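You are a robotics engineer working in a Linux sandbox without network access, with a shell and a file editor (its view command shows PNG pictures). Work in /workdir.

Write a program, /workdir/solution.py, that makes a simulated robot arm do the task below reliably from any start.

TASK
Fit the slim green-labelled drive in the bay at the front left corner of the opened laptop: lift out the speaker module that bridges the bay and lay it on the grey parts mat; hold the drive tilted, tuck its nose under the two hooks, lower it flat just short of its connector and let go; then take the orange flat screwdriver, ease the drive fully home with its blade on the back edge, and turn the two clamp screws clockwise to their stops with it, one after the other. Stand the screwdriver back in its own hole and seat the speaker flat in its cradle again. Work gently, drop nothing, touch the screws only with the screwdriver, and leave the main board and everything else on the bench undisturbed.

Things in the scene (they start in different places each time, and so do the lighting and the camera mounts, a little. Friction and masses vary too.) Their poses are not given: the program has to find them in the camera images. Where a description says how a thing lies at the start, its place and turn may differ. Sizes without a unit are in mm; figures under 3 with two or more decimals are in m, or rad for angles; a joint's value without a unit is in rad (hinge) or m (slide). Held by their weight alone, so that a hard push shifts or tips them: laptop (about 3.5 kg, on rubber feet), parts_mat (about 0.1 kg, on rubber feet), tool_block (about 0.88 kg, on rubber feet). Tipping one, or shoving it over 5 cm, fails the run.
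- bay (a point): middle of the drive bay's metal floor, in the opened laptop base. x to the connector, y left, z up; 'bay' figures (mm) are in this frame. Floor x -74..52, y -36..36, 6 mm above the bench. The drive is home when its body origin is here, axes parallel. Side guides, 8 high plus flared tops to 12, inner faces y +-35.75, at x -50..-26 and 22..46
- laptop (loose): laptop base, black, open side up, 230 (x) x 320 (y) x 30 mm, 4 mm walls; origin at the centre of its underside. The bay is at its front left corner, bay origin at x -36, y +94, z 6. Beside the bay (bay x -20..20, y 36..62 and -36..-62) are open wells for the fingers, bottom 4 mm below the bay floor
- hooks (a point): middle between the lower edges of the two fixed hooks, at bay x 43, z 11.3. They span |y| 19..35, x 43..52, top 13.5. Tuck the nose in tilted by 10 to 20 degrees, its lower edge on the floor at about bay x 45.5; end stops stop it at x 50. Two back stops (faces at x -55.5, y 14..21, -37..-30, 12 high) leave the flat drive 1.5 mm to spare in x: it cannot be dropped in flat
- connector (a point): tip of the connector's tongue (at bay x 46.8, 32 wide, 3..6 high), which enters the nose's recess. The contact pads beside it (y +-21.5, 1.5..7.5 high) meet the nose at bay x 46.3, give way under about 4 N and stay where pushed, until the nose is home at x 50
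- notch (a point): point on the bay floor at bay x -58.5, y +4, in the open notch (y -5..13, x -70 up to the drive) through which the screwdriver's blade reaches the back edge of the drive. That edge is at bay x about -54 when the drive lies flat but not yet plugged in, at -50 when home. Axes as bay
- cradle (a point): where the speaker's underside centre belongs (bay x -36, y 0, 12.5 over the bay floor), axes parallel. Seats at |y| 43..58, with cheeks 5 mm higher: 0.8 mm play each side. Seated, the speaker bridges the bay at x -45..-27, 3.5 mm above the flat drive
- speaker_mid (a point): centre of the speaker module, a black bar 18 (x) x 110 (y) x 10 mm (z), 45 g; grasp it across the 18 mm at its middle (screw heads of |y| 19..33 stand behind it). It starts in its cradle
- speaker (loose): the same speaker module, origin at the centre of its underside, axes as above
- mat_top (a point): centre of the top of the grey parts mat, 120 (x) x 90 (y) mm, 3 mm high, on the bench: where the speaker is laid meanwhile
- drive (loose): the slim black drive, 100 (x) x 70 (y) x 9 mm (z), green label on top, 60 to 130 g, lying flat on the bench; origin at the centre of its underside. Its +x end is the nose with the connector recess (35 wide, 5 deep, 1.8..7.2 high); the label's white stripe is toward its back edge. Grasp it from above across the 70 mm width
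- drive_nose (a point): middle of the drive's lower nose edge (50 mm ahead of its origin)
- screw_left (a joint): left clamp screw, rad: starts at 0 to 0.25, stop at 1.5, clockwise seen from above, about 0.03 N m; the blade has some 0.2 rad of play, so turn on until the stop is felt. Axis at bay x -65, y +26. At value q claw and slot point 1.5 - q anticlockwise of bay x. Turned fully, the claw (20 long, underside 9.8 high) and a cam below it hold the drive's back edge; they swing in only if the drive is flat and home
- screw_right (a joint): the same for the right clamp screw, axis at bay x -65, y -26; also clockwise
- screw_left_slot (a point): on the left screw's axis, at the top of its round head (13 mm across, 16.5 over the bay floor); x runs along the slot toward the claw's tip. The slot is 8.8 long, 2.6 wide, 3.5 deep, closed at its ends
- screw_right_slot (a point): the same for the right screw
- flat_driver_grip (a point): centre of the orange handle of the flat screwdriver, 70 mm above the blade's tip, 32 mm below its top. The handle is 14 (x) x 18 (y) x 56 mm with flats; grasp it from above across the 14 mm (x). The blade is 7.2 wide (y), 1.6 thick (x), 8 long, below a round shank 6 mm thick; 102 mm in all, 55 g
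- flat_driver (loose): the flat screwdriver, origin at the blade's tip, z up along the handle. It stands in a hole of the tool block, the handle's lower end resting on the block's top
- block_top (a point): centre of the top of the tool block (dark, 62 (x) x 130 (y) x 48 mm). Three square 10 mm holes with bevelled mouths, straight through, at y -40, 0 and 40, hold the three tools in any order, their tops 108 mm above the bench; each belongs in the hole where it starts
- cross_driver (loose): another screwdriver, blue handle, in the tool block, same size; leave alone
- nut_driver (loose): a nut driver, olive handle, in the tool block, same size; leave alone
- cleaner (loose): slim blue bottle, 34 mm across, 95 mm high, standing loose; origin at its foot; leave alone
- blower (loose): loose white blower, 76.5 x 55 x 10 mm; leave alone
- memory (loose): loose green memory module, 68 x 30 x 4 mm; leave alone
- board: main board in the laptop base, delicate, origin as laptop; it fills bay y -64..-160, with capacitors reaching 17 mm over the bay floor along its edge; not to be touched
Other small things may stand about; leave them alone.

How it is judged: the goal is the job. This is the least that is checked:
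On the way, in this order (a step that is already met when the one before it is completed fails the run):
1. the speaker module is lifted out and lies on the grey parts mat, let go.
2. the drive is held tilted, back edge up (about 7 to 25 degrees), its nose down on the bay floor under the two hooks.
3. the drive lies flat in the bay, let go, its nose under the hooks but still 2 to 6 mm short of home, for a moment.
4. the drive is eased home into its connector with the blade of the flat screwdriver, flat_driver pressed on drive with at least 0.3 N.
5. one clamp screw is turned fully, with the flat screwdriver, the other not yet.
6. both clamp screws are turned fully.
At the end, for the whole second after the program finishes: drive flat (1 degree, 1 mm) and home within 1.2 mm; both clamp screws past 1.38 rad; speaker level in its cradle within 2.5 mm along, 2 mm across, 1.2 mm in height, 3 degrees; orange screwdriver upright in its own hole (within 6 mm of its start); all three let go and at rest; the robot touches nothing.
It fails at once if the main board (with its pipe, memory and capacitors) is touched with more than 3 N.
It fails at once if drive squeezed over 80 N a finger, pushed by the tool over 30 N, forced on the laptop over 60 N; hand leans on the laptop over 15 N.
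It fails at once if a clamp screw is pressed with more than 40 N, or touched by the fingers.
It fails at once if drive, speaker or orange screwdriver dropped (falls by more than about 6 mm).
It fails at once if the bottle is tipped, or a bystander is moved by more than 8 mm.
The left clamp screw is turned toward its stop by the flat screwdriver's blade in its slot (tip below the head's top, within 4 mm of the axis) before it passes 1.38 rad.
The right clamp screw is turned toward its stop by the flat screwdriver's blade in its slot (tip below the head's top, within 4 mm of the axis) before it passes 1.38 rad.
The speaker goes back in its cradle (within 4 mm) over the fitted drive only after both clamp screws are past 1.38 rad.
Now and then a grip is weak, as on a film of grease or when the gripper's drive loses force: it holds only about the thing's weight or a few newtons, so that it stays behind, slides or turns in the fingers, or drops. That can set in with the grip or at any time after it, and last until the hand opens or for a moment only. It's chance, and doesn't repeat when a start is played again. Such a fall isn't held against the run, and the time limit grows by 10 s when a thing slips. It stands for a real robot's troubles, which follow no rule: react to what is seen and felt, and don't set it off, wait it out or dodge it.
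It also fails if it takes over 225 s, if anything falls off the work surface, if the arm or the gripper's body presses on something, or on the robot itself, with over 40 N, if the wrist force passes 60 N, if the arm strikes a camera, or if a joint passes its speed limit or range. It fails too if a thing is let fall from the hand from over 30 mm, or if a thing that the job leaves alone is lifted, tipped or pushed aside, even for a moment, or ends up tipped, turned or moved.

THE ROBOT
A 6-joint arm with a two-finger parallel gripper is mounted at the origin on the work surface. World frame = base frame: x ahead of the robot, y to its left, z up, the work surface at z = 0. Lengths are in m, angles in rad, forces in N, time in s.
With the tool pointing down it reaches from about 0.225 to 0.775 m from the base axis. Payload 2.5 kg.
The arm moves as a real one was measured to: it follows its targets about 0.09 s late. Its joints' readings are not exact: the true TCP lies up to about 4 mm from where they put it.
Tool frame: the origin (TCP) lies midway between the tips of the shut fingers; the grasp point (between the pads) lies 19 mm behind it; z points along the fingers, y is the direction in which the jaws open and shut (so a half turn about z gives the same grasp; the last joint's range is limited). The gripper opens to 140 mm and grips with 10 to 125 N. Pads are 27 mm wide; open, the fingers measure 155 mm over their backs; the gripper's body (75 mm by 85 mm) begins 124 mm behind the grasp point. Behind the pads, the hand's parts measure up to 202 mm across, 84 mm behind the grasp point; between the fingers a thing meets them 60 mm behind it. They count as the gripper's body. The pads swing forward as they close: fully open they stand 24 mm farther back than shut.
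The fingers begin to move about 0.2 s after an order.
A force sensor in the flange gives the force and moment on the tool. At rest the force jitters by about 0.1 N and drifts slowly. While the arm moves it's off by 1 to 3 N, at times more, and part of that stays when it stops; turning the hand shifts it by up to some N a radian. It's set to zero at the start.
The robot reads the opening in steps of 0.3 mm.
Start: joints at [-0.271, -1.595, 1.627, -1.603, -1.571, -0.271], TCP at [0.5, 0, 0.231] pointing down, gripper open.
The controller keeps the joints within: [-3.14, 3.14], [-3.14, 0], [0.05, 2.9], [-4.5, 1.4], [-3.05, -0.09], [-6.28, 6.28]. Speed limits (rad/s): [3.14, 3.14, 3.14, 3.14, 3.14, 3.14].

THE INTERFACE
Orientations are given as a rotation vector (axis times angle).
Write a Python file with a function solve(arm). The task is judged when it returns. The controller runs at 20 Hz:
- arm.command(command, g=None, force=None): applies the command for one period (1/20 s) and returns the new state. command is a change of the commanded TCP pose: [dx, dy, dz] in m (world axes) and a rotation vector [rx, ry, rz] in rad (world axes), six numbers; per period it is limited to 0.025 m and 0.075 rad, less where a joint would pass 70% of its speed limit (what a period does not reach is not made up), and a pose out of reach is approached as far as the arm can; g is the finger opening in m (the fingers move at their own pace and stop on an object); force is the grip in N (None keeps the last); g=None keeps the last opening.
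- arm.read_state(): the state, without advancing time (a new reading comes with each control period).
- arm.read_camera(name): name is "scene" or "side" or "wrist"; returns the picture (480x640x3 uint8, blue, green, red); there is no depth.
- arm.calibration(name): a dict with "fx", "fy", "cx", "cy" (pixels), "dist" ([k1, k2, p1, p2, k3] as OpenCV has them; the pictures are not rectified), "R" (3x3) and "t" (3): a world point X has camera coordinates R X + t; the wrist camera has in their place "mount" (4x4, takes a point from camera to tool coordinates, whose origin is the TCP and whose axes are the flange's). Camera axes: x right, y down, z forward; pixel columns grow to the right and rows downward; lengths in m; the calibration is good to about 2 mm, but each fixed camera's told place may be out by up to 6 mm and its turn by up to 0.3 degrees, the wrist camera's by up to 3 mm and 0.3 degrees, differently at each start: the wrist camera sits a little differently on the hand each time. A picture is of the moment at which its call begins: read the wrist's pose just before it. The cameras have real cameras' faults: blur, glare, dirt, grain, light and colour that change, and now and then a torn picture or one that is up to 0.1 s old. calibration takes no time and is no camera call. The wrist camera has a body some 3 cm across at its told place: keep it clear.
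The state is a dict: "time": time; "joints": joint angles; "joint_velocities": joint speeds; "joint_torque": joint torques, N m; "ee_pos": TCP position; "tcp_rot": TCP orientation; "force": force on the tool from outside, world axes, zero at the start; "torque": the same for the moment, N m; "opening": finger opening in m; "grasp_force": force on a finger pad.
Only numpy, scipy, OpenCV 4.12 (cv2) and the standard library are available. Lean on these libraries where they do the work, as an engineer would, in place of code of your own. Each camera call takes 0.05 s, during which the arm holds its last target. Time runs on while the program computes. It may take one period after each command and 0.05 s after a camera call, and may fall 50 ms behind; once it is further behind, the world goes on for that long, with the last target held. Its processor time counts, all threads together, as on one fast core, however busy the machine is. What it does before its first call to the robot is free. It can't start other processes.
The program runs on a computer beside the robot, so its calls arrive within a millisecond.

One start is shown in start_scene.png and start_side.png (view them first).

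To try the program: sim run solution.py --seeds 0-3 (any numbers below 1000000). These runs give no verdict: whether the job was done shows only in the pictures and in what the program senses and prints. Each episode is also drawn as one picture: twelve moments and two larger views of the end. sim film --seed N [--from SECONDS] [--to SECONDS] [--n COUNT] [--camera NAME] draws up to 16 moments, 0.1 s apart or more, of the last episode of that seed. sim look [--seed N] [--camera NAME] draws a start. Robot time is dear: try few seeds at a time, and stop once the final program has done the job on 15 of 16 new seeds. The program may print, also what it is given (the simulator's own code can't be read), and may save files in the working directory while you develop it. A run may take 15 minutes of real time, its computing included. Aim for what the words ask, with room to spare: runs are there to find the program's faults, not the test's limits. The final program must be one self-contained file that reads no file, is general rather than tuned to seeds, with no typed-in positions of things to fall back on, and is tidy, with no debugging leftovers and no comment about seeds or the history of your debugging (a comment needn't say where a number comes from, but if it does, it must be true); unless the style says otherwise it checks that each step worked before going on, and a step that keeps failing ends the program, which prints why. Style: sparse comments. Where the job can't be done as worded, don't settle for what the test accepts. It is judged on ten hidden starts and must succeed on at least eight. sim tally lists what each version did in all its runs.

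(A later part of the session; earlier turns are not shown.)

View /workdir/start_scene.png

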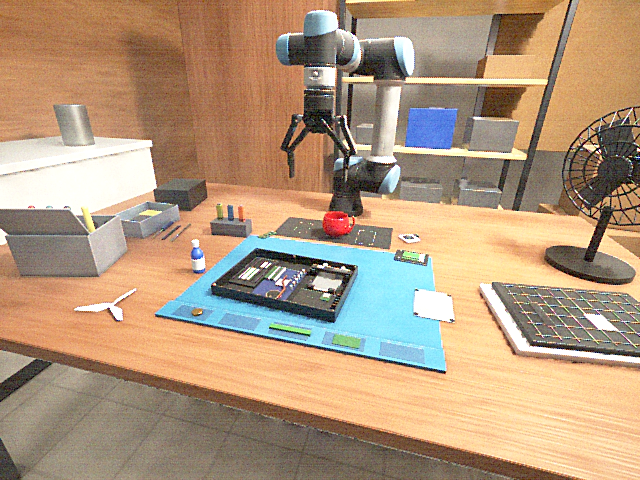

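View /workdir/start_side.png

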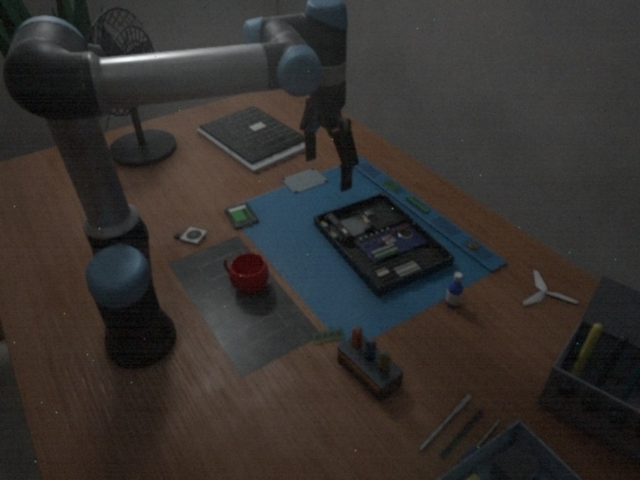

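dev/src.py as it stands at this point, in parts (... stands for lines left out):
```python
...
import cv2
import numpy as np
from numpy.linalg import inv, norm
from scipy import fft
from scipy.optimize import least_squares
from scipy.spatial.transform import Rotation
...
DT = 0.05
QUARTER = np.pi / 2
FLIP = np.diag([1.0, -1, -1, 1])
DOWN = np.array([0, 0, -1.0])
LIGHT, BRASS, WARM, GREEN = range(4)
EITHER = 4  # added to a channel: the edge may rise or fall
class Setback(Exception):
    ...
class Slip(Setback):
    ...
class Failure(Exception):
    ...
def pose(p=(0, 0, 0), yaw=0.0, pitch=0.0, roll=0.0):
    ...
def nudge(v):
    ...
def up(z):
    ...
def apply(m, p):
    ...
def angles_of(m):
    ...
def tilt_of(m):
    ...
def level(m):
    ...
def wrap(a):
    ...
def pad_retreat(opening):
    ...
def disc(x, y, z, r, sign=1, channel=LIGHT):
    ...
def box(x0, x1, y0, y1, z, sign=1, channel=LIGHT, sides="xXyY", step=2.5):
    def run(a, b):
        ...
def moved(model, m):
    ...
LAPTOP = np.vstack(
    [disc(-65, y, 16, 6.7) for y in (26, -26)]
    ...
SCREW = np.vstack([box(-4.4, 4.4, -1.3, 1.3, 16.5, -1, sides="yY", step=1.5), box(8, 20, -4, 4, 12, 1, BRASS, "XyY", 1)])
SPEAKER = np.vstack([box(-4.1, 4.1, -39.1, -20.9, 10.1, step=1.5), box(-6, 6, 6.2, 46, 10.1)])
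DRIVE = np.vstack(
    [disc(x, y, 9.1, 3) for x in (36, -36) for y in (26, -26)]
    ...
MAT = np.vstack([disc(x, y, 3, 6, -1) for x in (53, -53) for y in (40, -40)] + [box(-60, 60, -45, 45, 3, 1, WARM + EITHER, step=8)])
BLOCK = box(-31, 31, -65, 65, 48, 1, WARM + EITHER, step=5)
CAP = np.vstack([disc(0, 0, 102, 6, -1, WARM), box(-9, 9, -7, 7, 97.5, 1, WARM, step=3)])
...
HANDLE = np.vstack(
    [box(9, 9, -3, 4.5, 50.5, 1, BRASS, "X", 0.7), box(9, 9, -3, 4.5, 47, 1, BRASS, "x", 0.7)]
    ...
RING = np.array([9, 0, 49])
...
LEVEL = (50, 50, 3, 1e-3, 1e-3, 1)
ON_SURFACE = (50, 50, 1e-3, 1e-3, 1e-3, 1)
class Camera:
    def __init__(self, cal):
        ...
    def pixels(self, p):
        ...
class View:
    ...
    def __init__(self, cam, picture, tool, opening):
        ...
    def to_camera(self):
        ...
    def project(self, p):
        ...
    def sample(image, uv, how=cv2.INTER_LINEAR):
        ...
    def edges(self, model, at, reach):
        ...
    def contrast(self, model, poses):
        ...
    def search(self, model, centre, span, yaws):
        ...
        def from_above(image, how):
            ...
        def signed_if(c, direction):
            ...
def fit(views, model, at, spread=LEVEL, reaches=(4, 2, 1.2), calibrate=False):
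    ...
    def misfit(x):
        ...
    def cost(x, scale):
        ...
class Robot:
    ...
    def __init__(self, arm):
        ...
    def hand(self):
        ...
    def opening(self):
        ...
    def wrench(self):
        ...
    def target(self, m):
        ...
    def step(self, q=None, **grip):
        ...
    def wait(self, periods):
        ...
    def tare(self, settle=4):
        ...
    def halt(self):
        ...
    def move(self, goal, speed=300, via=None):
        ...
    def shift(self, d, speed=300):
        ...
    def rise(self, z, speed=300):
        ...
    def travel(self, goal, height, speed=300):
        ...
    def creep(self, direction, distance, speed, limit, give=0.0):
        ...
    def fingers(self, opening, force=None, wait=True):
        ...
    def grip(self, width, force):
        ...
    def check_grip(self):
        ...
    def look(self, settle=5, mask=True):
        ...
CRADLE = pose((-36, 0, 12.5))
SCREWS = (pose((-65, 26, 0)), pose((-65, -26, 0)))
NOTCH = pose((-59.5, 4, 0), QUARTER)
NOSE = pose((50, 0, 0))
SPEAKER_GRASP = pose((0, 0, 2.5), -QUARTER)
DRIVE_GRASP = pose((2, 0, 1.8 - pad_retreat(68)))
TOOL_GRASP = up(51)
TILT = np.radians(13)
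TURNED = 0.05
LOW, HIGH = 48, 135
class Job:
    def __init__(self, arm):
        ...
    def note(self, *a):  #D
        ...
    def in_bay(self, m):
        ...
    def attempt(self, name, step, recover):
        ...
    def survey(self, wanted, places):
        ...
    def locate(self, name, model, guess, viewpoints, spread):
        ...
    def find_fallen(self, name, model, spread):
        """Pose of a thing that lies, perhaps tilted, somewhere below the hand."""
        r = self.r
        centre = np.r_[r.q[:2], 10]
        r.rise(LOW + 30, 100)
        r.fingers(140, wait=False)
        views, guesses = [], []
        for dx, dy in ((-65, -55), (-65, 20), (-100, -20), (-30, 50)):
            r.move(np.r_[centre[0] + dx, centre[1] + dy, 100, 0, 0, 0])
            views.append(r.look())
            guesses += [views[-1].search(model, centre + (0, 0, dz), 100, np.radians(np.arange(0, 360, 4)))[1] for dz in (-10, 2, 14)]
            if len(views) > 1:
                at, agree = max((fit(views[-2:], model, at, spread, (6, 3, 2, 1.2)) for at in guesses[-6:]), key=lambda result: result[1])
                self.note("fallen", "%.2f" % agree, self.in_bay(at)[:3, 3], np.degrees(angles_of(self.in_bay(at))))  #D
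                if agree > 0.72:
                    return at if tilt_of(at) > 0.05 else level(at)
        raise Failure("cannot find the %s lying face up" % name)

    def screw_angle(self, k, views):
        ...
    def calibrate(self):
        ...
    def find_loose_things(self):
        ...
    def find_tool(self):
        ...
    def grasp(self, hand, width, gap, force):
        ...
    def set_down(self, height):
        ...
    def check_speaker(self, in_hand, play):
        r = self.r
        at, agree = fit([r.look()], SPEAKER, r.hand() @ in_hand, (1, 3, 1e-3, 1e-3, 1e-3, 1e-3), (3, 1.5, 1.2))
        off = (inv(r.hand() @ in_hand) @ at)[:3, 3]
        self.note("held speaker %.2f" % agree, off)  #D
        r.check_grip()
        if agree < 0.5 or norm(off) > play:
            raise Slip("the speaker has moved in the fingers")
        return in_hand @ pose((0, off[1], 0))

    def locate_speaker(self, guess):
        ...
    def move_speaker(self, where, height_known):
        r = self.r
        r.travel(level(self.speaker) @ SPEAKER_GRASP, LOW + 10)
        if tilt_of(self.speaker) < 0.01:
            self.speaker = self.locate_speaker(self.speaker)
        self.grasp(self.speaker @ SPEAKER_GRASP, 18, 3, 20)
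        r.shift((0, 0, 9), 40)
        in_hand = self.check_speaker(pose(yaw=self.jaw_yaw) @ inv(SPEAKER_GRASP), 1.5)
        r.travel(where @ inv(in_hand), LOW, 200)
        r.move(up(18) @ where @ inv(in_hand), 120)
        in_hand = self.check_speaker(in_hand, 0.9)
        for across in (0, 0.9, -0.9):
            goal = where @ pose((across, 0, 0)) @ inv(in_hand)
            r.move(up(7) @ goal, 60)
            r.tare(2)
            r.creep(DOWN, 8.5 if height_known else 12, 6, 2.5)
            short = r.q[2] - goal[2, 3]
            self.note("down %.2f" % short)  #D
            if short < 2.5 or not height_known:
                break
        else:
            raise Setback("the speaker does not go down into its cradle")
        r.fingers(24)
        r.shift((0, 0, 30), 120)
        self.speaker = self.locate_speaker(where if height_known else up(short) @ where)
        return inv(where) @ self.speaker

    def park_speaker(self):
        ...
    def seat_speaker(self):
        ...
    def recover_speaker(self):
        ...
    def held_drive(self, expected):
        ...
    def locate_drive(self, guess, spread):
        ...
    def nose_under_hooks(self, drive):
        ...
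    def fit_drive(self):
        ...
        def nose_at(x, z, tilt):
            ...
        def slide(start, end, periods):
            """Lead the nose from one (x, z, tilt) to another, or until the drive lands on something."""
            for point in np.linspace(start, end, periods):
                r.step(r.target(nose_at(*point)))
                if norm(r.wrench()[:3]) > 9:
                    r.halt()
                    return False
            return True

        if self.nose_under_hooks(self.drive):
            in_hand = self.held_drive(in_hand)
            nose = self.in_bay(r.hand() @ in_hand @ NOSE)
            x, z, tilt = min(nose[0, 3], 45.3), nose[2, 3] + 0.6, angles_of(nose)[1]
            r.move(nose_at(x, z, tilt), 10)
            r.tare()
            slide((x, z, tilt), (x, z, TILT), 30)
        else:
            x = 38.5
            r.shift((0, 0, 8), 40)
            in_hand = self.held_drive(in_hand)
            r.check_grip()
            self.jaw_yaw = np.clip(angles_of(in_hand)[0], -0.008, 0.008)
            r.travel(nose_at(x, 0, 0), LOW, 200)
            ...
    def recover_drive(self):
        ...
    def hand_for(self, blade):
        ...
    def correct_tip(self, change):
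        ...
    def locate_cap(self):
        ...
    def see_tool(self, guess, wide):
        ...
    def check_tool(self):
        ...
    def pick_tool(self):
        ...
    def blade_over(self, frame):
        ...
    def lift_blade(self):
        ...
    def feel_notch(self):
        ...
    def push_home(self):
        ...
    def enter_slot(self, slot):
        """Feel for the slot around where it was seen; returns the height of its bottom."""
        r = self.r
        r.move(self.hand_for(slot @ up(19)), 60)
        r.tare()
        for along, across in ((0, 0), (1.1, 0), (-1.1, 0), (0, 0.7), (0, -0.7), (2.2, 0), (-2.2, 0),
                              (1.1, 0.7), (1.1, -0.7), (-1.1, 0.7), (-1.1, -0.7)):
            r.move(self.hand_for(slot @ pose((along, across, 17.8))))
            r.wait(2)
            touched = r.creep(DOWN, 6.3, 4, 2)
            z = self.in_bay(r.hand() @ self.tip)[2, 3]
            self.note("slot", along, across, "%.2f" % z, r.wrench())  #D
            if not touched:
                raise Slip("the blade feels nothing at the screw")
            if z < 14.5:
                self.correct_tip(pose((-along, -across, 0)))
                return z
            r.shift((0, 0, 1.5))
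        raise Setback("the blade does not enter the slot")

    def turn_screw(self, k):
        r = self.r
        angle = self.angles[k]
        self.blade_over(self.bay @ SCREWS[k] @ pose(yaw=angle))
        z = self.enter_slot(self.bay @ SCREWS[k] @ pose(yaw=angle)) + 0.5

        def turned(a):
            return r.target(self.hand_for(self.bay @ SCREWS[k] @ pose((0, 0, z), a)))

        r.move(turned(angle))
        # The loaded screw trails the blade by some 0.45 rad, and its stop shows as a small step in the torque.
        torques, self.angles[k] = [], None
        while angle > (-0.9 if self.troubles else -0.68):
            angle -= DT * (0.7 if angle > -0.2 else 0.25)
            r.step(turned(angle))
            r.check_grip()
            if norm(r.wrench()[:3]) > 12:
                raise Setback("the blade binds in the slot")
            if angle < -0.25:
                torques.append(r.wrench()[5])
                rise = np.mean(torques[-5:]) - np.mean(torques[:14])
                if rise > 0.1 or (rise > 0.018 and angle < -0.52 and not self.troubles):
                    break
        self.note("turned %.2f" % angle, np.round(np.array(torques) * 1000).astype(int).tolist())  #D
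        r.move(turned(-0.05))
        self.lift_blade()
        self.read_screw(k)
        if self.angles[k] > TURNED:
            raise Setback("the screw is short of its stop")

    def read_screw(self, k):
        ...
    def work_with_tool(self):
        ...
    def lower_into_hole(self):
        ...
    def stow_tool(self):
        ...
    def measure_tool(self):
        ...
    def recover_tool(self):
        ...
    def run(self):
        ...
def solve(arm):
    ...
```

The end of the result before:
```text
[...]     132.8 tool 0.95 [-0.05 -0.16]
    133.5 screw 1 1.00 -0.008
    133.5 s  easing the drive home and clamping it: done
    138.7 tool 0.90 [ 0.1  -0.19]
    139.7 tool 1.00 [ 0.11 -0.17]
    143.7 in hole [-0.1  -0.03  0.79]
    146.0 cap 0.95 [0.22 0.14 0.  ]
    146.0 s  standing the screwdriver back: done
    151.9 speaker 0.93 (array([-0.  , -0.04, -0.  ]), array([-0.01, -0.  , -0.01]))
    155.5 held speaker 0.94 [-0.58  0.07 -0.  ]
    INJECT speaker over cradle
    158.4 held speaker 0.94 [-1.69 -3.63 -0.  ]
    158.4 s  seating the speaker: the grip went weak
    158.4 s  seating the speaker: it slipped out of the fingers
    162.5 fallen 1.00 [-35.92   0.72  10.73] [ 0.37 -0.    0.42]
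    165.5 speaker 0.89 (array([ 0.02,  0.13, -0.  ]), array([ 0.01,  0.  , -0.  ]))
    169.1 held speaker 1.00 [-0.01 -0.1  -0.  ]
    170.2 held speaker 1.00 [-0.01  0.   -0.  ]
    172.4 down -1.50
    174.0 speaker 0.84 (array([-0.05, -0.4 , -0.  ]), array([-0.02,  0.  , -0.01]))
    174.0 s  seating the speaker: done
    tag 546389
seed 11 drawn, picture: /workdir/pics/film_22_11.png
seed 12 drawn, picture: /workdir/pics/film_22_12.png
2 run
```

```bash
cd /workdir/dev; python3 - <<'E'
exec(open('ed.py').read())
R("return in_hand @ pose((0, off[1], 0))","return in_hand @ pose(off)")
R("in_hand = self.check_speaker(in_hand, 0.9)","in_hand = self.check_speaker(in_hand, 0.8)")
R("                    return at if tilt_of(at) > 0.05 else level(at)","                    # Erring high keeps the fingertips clear of what lies under it.\n                    return up(1) @ (at if tilt_of(at) > 0.05 else level(at))")
R('''            if not touched:
                raise Slip("the blade feels nothing at the screw")
''','''            r.check_grip()
            if not touched or z > 18:
                raise Slip("the blade does not meet the screw where it should")
''')
R("            r.shift((0, 0, 1.5))\n        raise Setback(\"the blade does not enter","            r.shift((0, 0, 1.5))\n            self.check_tool()\n        raise Setback(\"the blade does not enter")
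R("        torques, self.angles[k] = [], None\n","        torques, self.angles[k], again = [], None, angle < 0.3\n")
R("(-0.9 if self.troubles else -0.68)","(-0.9 if again else -0.68)")
R("and not self.troubles):","and not again):")
save()
E
(cat src.py rec.py inj.py; cat <<'E'
def nh(j): return j.hole is not None and norm(j.r.q[:2]-j.hole[:2,3])
PLAN=[('drive tilted in bay',lambda j,p:w(j)>60 and j.r.q[4]>0.2 and p[2]<12,4,6),
      ('tool in hole',lambda j,p:w(j)<14 and nh(j)<3 and j.r.q[2]>70,3,2.5),
      ('tool transit',lambda j,p:w(j)<14 and 120<nh(j),1,1.5),
      ('tool mid turn',lambda j,p:w(j)<14 and j.angles[1] is None and j.r.q[3]<.8,2,2.5),
      ('tool over hole',lambda j,p:w(j)<14 and j.drive_home and nh(j)<3 and j.r.q[2]<125,3,2.5)]
E
) > runi.py; cd ..; sim run dev/runi.py --seeds 13-14 > o.txt; cut -c1-130 o.txt
```

```text
seed 13: ran (166.52 s, 2.52 s of it while the program computed)
  peaks (forces smoothed over 0.04 s; joint_speed as a share of its limit): {'wrist_N': 22.17, 'joint_speed': 0.46}
  printed:
    0.5 laptop 0.53 0.90 [544.36 154.31   9.34]
    8.1 calibrated 0.90 [544.47 157.32   9.37] [-0.24  0.3   0.01] [ 2.84 -2.48]
    8.1 screw 0 0.98 1.298
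    8.1 screw 1 1.00 1.301
    12.5 floor -2.38
    15.5 drive 0.80 0.98 [363.32 298.65   0.81]
    15.5 parts mat 0.54 1.00 [604.22 301.37   0.04]
    19.0 speaker 0.61 (array([ 0.63, -0.09, -0.  ]), array([-1.49, -0.  , -0.  ]))
    20.0 speaker 0.83 (array([-0.04,  0.27, -0.  ]), array([-0.15,  0.  , -0.  ]))
    23.9 held speaker 1.00 [-0.21 -0.41  0.  ]
    26.8 held speaker 1.00 [ 0.04 -0.08 -0.  ]
    28.5 down 1.01
    30.1 speaker 0.96 (array([ 0.16, -0.24, -0.  ]), array([-0.24, -0.  , -0.01]))
     30.1 s  laying the speaker on the mat: done
    32.7 drive 0.99 (array([-0.18,  0.68, -0.47]), array([-0.05, -0.01,  0.  ]))
    36.4 held drive 0.99 [ 0.38  0.06 -0.27] [-0.18 -0.34  0.02]
    39.7 held drive 0.94 [ 0.31  0.06 -0.27] [-0.19 -0.42  0.05]
    40.6 held drive 0.96 [ 0.19  0.08 -0.56] [-0.18 -0.28  0.08]
    INJECT drive tilted in bay
    42.0 held drive 0.94 [ 2.76  0.02 -6.87] [ 0.06 -5.09  0.1 ]
     42.0 s  laying the drive in the bay: the drive has moved in the fingers
    47.1 fallen 0.97 [-8.23  0.14  4.65] [0.31 7.   1.21]
    51.5 held drive 0.96 [-0.04  0.12 -0.8 ] [-0.23 -0.81  0.01]
    54.7 held drive 0.95 [-0.07  0.12 -0.99] [-0.24 -0.95  0.03]
    54.7 nose on floor 0.33
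    55.8 tucked [-2.32 -0.59  1.05  0.04  0.76  0.  ]
    56.2 held drive 0.95 [-0.12  0.13 -1.02] [-0.25 -0.82  0.05]
    58.2 flat True [-0.87 -0.18  2.45  0.06  0.46  0.01]
    60.3 drive 0.97 (array([ 0.23, -0.21, -0.03]), array([ 0.29, -0.62,  0.01]))
     60.3 s  laying the drive in the bay: done
    64.0 tool block 0.79 0.97 [ 450.6  -342.04    1.17]
    65.3 block 0.97 orange [ 0.01  0.15 -0.08]
    67.7 cap 0.80 [0.59 0.28 0.  ]
    70.8 tool ref 0.76 [ -0.84  -0.01 -50.99] [ 0.    0.69 -0.01]
    INJECT tool in hole
    71.6 tool 0.38 [1.17 0.79]
     71.6 s  easing the drive home and clamping it: the grip went weak
    72.0 tool now 0.86 [  0.1   -0.   -75.73] [ 0.    0.09 -0.  ]
    72.8 in hole [-0.05 -0.03  0.04]
    74.9 cap 0.80 [0.45 0.35 0.  ]
    77.9 tool ref 0.76 [ -0.98  -0.01 -50.99] [ 0.    0.74 -0.01]
    78.8 tool 0.81 [0.04 0.14]
    INJECT tool transit
    83.1 tool 0.83 [1.07 1.3 ]
     83.1 s  easing the drive home and clamping it: the grip went weak
    83.4 tool now 0.79 [  0.54  -0.01 -53.16] [-0.   -0.21 -0.01]
    84.5 tool now 0.90 [ -0.06  -0.   -53.85] [-0.    0.22 -0.  ]
    88.8 tool now 0.83 [  0.01  -0.   -53.73] [-0.    0.15 -0.  ]
    90.3 tool now 0.86 [  0.05  -0.   -51.46] [-0.    0.15 -0.  ]
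    91.2 tool 0.95 [0.01 0.16]
    92.0 tool 0.79 [ 0.02 -0.1 ]
    95.5 tip -0.18
    98.8 pushed [-49.82   4.07   1.96] [-7.33  0.68  2.58  0.14  2.85 -0.01]
    100.1 tool 0.79 [ 0.02 -0.03]
    100.9 drive 0.95 [ 0.05 -0.28 -0.  ]
    101.8 tool 0.81 [ 0.03 -0.4 ]
    103.9 slot 0 0 12.96 [-0.63  0.24  4.53 -0.02  0.35  0.03]
    108.0 turned -0.68 [-38, -90, -73, -60, -56, -61, -72, -53, -60, -75, -51, -45, -42, -72, -60, -81, -62, -65, -67, -59, -64, -
    109.5 tool 0.98 [ 0.07 -0.48]
    110.1 screw 0 1.00 0.014
    111.9 tool 0.81 [ 0.03 -0.41]
    114.0 slot 0 0 13.08 [-0.96  0.1   3.13 -0.01  0.24 -0.01]
    INJECT tool mid turn
    115.0 s  easing the drive home and clamping it: the grip went weak
    115.3 tool now 0.98 [  0.68   0.   -51.72] [ 0.   -0.74  0.  ]
    116.5 tool now 0.95 [  0.62   0.   -51.71] [ 0.   -0.69  0.  ]
    118.1 tool now 0.90 [  0.03   0.01 -50.79] [ 0.   -0.21  0.  ]
    118.9 tool 0.88 [ 0.03 -0.04]
    120.3 tool 0.79 [-0.    0.36]
    123.7 tip 0.36
    124.7 tool 0.79 [-0.01  0.36]
    126.8 tool 0.90 [-0.02 -0.01]
    127.4 screw 1 1.00 1.070
    128.9 tool 0.81 [-0.01  0.19]
    131.1 slot 0 0 12.94 [-0.72  0.27  3.89 -0.01  0.29 -0.02]
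    134.8 turned -0.69 [-85, -78, -87, -61, -72, -76, -82, -44, -59, -75, -48, -91, -59, -99, -78, -88, -88, -65, -104, -80, -87, 
    136.3 tool 0.93 [-0. -0.]
    136.9 screw 1 1.00 -0.008
    136.9 s  easing the drive home and clamping it: done
    141.0 tool 0.83 [-0.01  0.85]
    INJECT tool over hole
    142.1 tool 0.93 [0.   0.76]
    142.1 s  standing the screwdriver back: the grip went weak
    142.4 tool now 0.93 [ -0.97   0.   -50.81] [0.   0.91 0.  ]
    146.6 in hole [-0.04 -0.02  0.91]
    148.9 cap 0.80 [0.13 0.38 0.  ]
    148.9 s  standing the screwdriver back: done
    153.8 speaker 1.00 (array([-0.01,  0.14, -0.  ]), array([-0.01, -0.  , -0.01]))
    157.4 held speaker 1.00 [-0.06  0.13 -0.  ]
    160.3 held speaker 1.00 [-0.07  0.02  0.  ]
    162.2 down 0.16
    163.8 speaker 0.64 (array([-0.5 ,  0.18,  0.  ]), array([ 1.55, -0.  , -0.  ]))
    164.8 speaker 0.80 (array([ 0.38,  0.4 , -0.  ]), array([-0.34,  0.  , -0.  ]))
    164.8 s  seating the speaker: done
    tag 136133
seed 14: ran (179.97 s, 2.92 s of it while the program computed)
  peaks (forces smoothed over 0.04 s; joint_speed as a share of its limit): {'wrist_N': 16.33, 'joint_speed': 0.47}
  printed:
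    0.5 laptop 0.46 0.87 [593.17   3.98   9.26]
    8.3 calibrated 0.89 [593.61   3.5    8.69] [ 0.87  0.9  -0.26] [ 0.64 -3.98]
    8.3 screw 0 0.96 1.317
    8.3 screw 1 0.97 1.316
    12.6 floor -1.71
    15.6 drive 0.80 0.98 [402.67 212.96   0.  ]
    15.6 parts mat 0.86 1.00 [561.35 316.18  -0.32]
    19.4 speaker 1.00 (array([-0.  , -0.17, -0.  ]), array([-0.1,  0. , -0. ]))
    22.9 held speaker 0.97 [-0.15 -0.18 -0.  ]
    26.4 held speaker 1.00 [-0.29  0.09 -0.  ]
    28.6 down -1.03
    30.1 speaker 1.00 (array([0.68, 0.6 , 0.  ]), array([-0.77, -0.  ,  0.01]))
     30.1 s  laying the speaker on the mat: done
    32.9 drive 0.98 (array([0.96, 0.2 , 0.48]), array([-0.02, -0.01,  0.01]))
    36.5 held drive 0.98 [0.38 0.22 0.09] [-0.85 -0.2   0.03]
     36.5 s  laying the drive in the bay: the grip went weak
    43.3 fallen 0.97 [-172.13  223.72   -7.5 ] [-83.16   0.52  -0.09]
    46.2 drive 0.98 (array([-0.11, -0.11,  0.07]), array([-0.  , -0.01,  0.  ]))
    49.8 held drive 0.99 [ 0.49  0.17 -0.16] [-0.25 -0.38  0.03]
    53.7 held drive 0.99 [ 0.43  0.13 -0.16] [-0.25 -0.45  0.06]
    54.6 held drive 0.99 [ 0.4   0.14 -0.17] [-0.25 -0.37  0.09]
    INJECT drive tilted in bay
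    56.1 held drive 0.74 [ 0.73 -0.13 -4.62] [0.72 2.1  0.08]
     56.1 s  laying the drive in the bay: the drive has moved in the fingers
    61.4 fallen 0.96 [-8.42 -0.77  4.65] [0.2  7.08 1.28]
    65.8 held drive 0.99 [ 0.05  0.28 -0.7 ] [-0.35 -0.58 -0.03]
    69.0 held drive 0.98 [ 0.05  0.25 -0.77] [-0.4  -0.78 -0.06]
    69.0 nose on floor 0.47
    70.0 tucked [-1.68 -0.    0.7  -0.04  0.67 -0.03]
    70.4 held drive 0.99 [ 0.02  0.25 -0.79] [-0.41 -0.62 -0.09]
    72.5 flat True [ 0.33  0.41  1.94  0.25  0.57 -0.05]
    74.5 drive 0.91 (array([ 0.07, -0.15,  0.26]), array([ 0.09, -0.6 , -0.  ]))
     74.5 s  laying the drive in the bay: done
    77.6 tool block 0.79 0.97 [ 542.7  -396.31    0.57]
    79.0 block 0.99 orange [ 0.11 -0.04  0.01]
    81.4 cap 0.90 [-0.04  0.06  0.  ]
    84.4 tool ref 0.95 [ -0.3   0.  -51. ] [-0.    0.53  0.  ]
    INJECT tool in hole
    85.3 tool 0.48 [-1.56  0.59]
     85.3 s  easing the drive home and clamping it: the grip went weak
    85.6 tool now 0.90 [  0.18  -0.01 -76.18] [ 0.   -0.08 -0.  ]
    86.4 in hole [-0.12 -0.53 -0.44]
    88.6 cap 0.93 [-0.04 -0.36  0.  ]
    91.6 tool ref 0.95 [ -0.34  -0.   -51.  ] [-0.    0.55 -0.  ]
    92.5 tool 0.95 [-0.01  0.01]
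    INJECT tool transit
    96.4 tool 0.95 [-0.    0.15]
     96.4 s  easing the drive home and clamping it: the grip went weak
    96.7 tool now 0.95 [ -0.13  -0.01 -50.56] [-0.    0.28 -0.01]
    97.8 tool now 0.90 [ -0.16  -0.01 -50.7 ] [ 0.    0.28 -0.  ]
    102.0 tool now 0.86 [ -0.53  -0.   -50.69] [-0.    0.52 -0.  ]
    103.6 tool now 0.83 [ -0.19  -0.01 -53.8 ] [-0.    0.41 -0.01]
    104.5 tool 0.93 [0.12 0.04]
    105.3 tool 0.95 [0.04 0.09]
    109.4 tip -2.61
    112.8 pushed [-49.86   4.08   1.95] [-8.11 -0.26  2.19 -0.22  3.15  0.02]
    114.0 tool 0.95 [0.09 0.04]
    114.8 drive 0.96 [-0.15 -0.52 -0.  ]
    115.7 tool 0.86 [ 0.19 -0.03]
    117.8 slot 0 0 12.95 [-1.02 -0.11  3.13  0.09  0.33  0.02]
    121.6 turned -0.60 [43, 36, 51, 35, 43, 36, 25, 40, 51, 36, 21, 27, 38, 51, 53, 53, 51, 42, 48, 62, 55, 43, 51, 46, 59, 61, 61
    123.0 tool 0.74 [ 0.17 -0.1 ]
    123.7 screw 0 1.00 -0.016
    125.5 tool 0.88 [ 0.1  -0.02]
    127.7 slot 0 0 12.95 [-0.2  -0.33  3.46  0.1   0.28  0.01]
    INJECT tool mid turn
    128.8 s  easing the drive home and clamping it: the grip went weak
    129.2 tool now 0.79 [  1.    -0.01 -52.82] [ 0.   -0.56 -0.01]
    130.3 tool now 0.81 [  0.95  -0.01 -52.78] [ 0.   -0.52 -0.01]
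    131.9 tool now 0.81 [  0.37  -0.01 -51.  ] [ 0.   -0.08 -0.01]
    132.7 tool 0.79 [0.06 0.01]
    134.3 tool 0.86 [0.03 0.22]
    137.9 tip -0.91
    138.9 tool 0.83 [0.05 0.2 ]
    141.0 tool 0.74 [-0.01  0.  ]
    141.6 screw 1 0.91 0.887
    142.9 tool 0.79 [-0.04  0.07]
    145.1 slot 0 0 12.79 [-0.45  0.77  4.    0.17  0.31 -0.02]
    148.4 turned -0.65 [23, 18, 4, 51, 32, 19, 36, 30, 37, 50, 29, 46, 38, 59, 23, 45, 21, 8, 21, 36, 37, 30, 31, 33, 60, 37, 42, 
    149.9 tool 0.71 [-0.02  0.  ]
    150.5 screw 1 1.00 -0.030
    150.5 s  easing the drive home and clamping it: done
    154.2 tool 0.86 [0.13 0.05]
    INJECT tool over hole
    155.2 tool 0.83 [0.08 0.05]
    155.2 s  standing the screwdriver back: the grip went weak
    155.6 tool now 0.86 [  0.55  -0.01 -50.97] [ 0.   -0.21 -0.01]
    159.8 in hole [-0.1  -0.07 -0.7 ]
    162.1 cap 0.88 [-0.17 -0.19  0.  ]
    162.1 s  standing the screwdriver back: done
    167.4 speaker 1.00 (array([-0.02, -0.03,  0.  ]), array([-0.03, -0.  ,  0.01]))
    171.0 held speaker 0.97 [ 0.1   0.04 -0.  ]
    174.5 held speaker 0.97 [ 0.1  -0.05 -0.  ]
    176.7 down -1.50
    178.3 speaker 1.00 (array([ 0.01, -0.48, -0.  ]), array([-0.17,  0.  , -0.01]))
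    178.3 s  seating the speaker: done
    tag 282008
seed 13 drawn, picture: /workdir/pics/film_24_13.png
seed 14 drawn, picture: /workdir/pics/film_24_14.png
2 run
```

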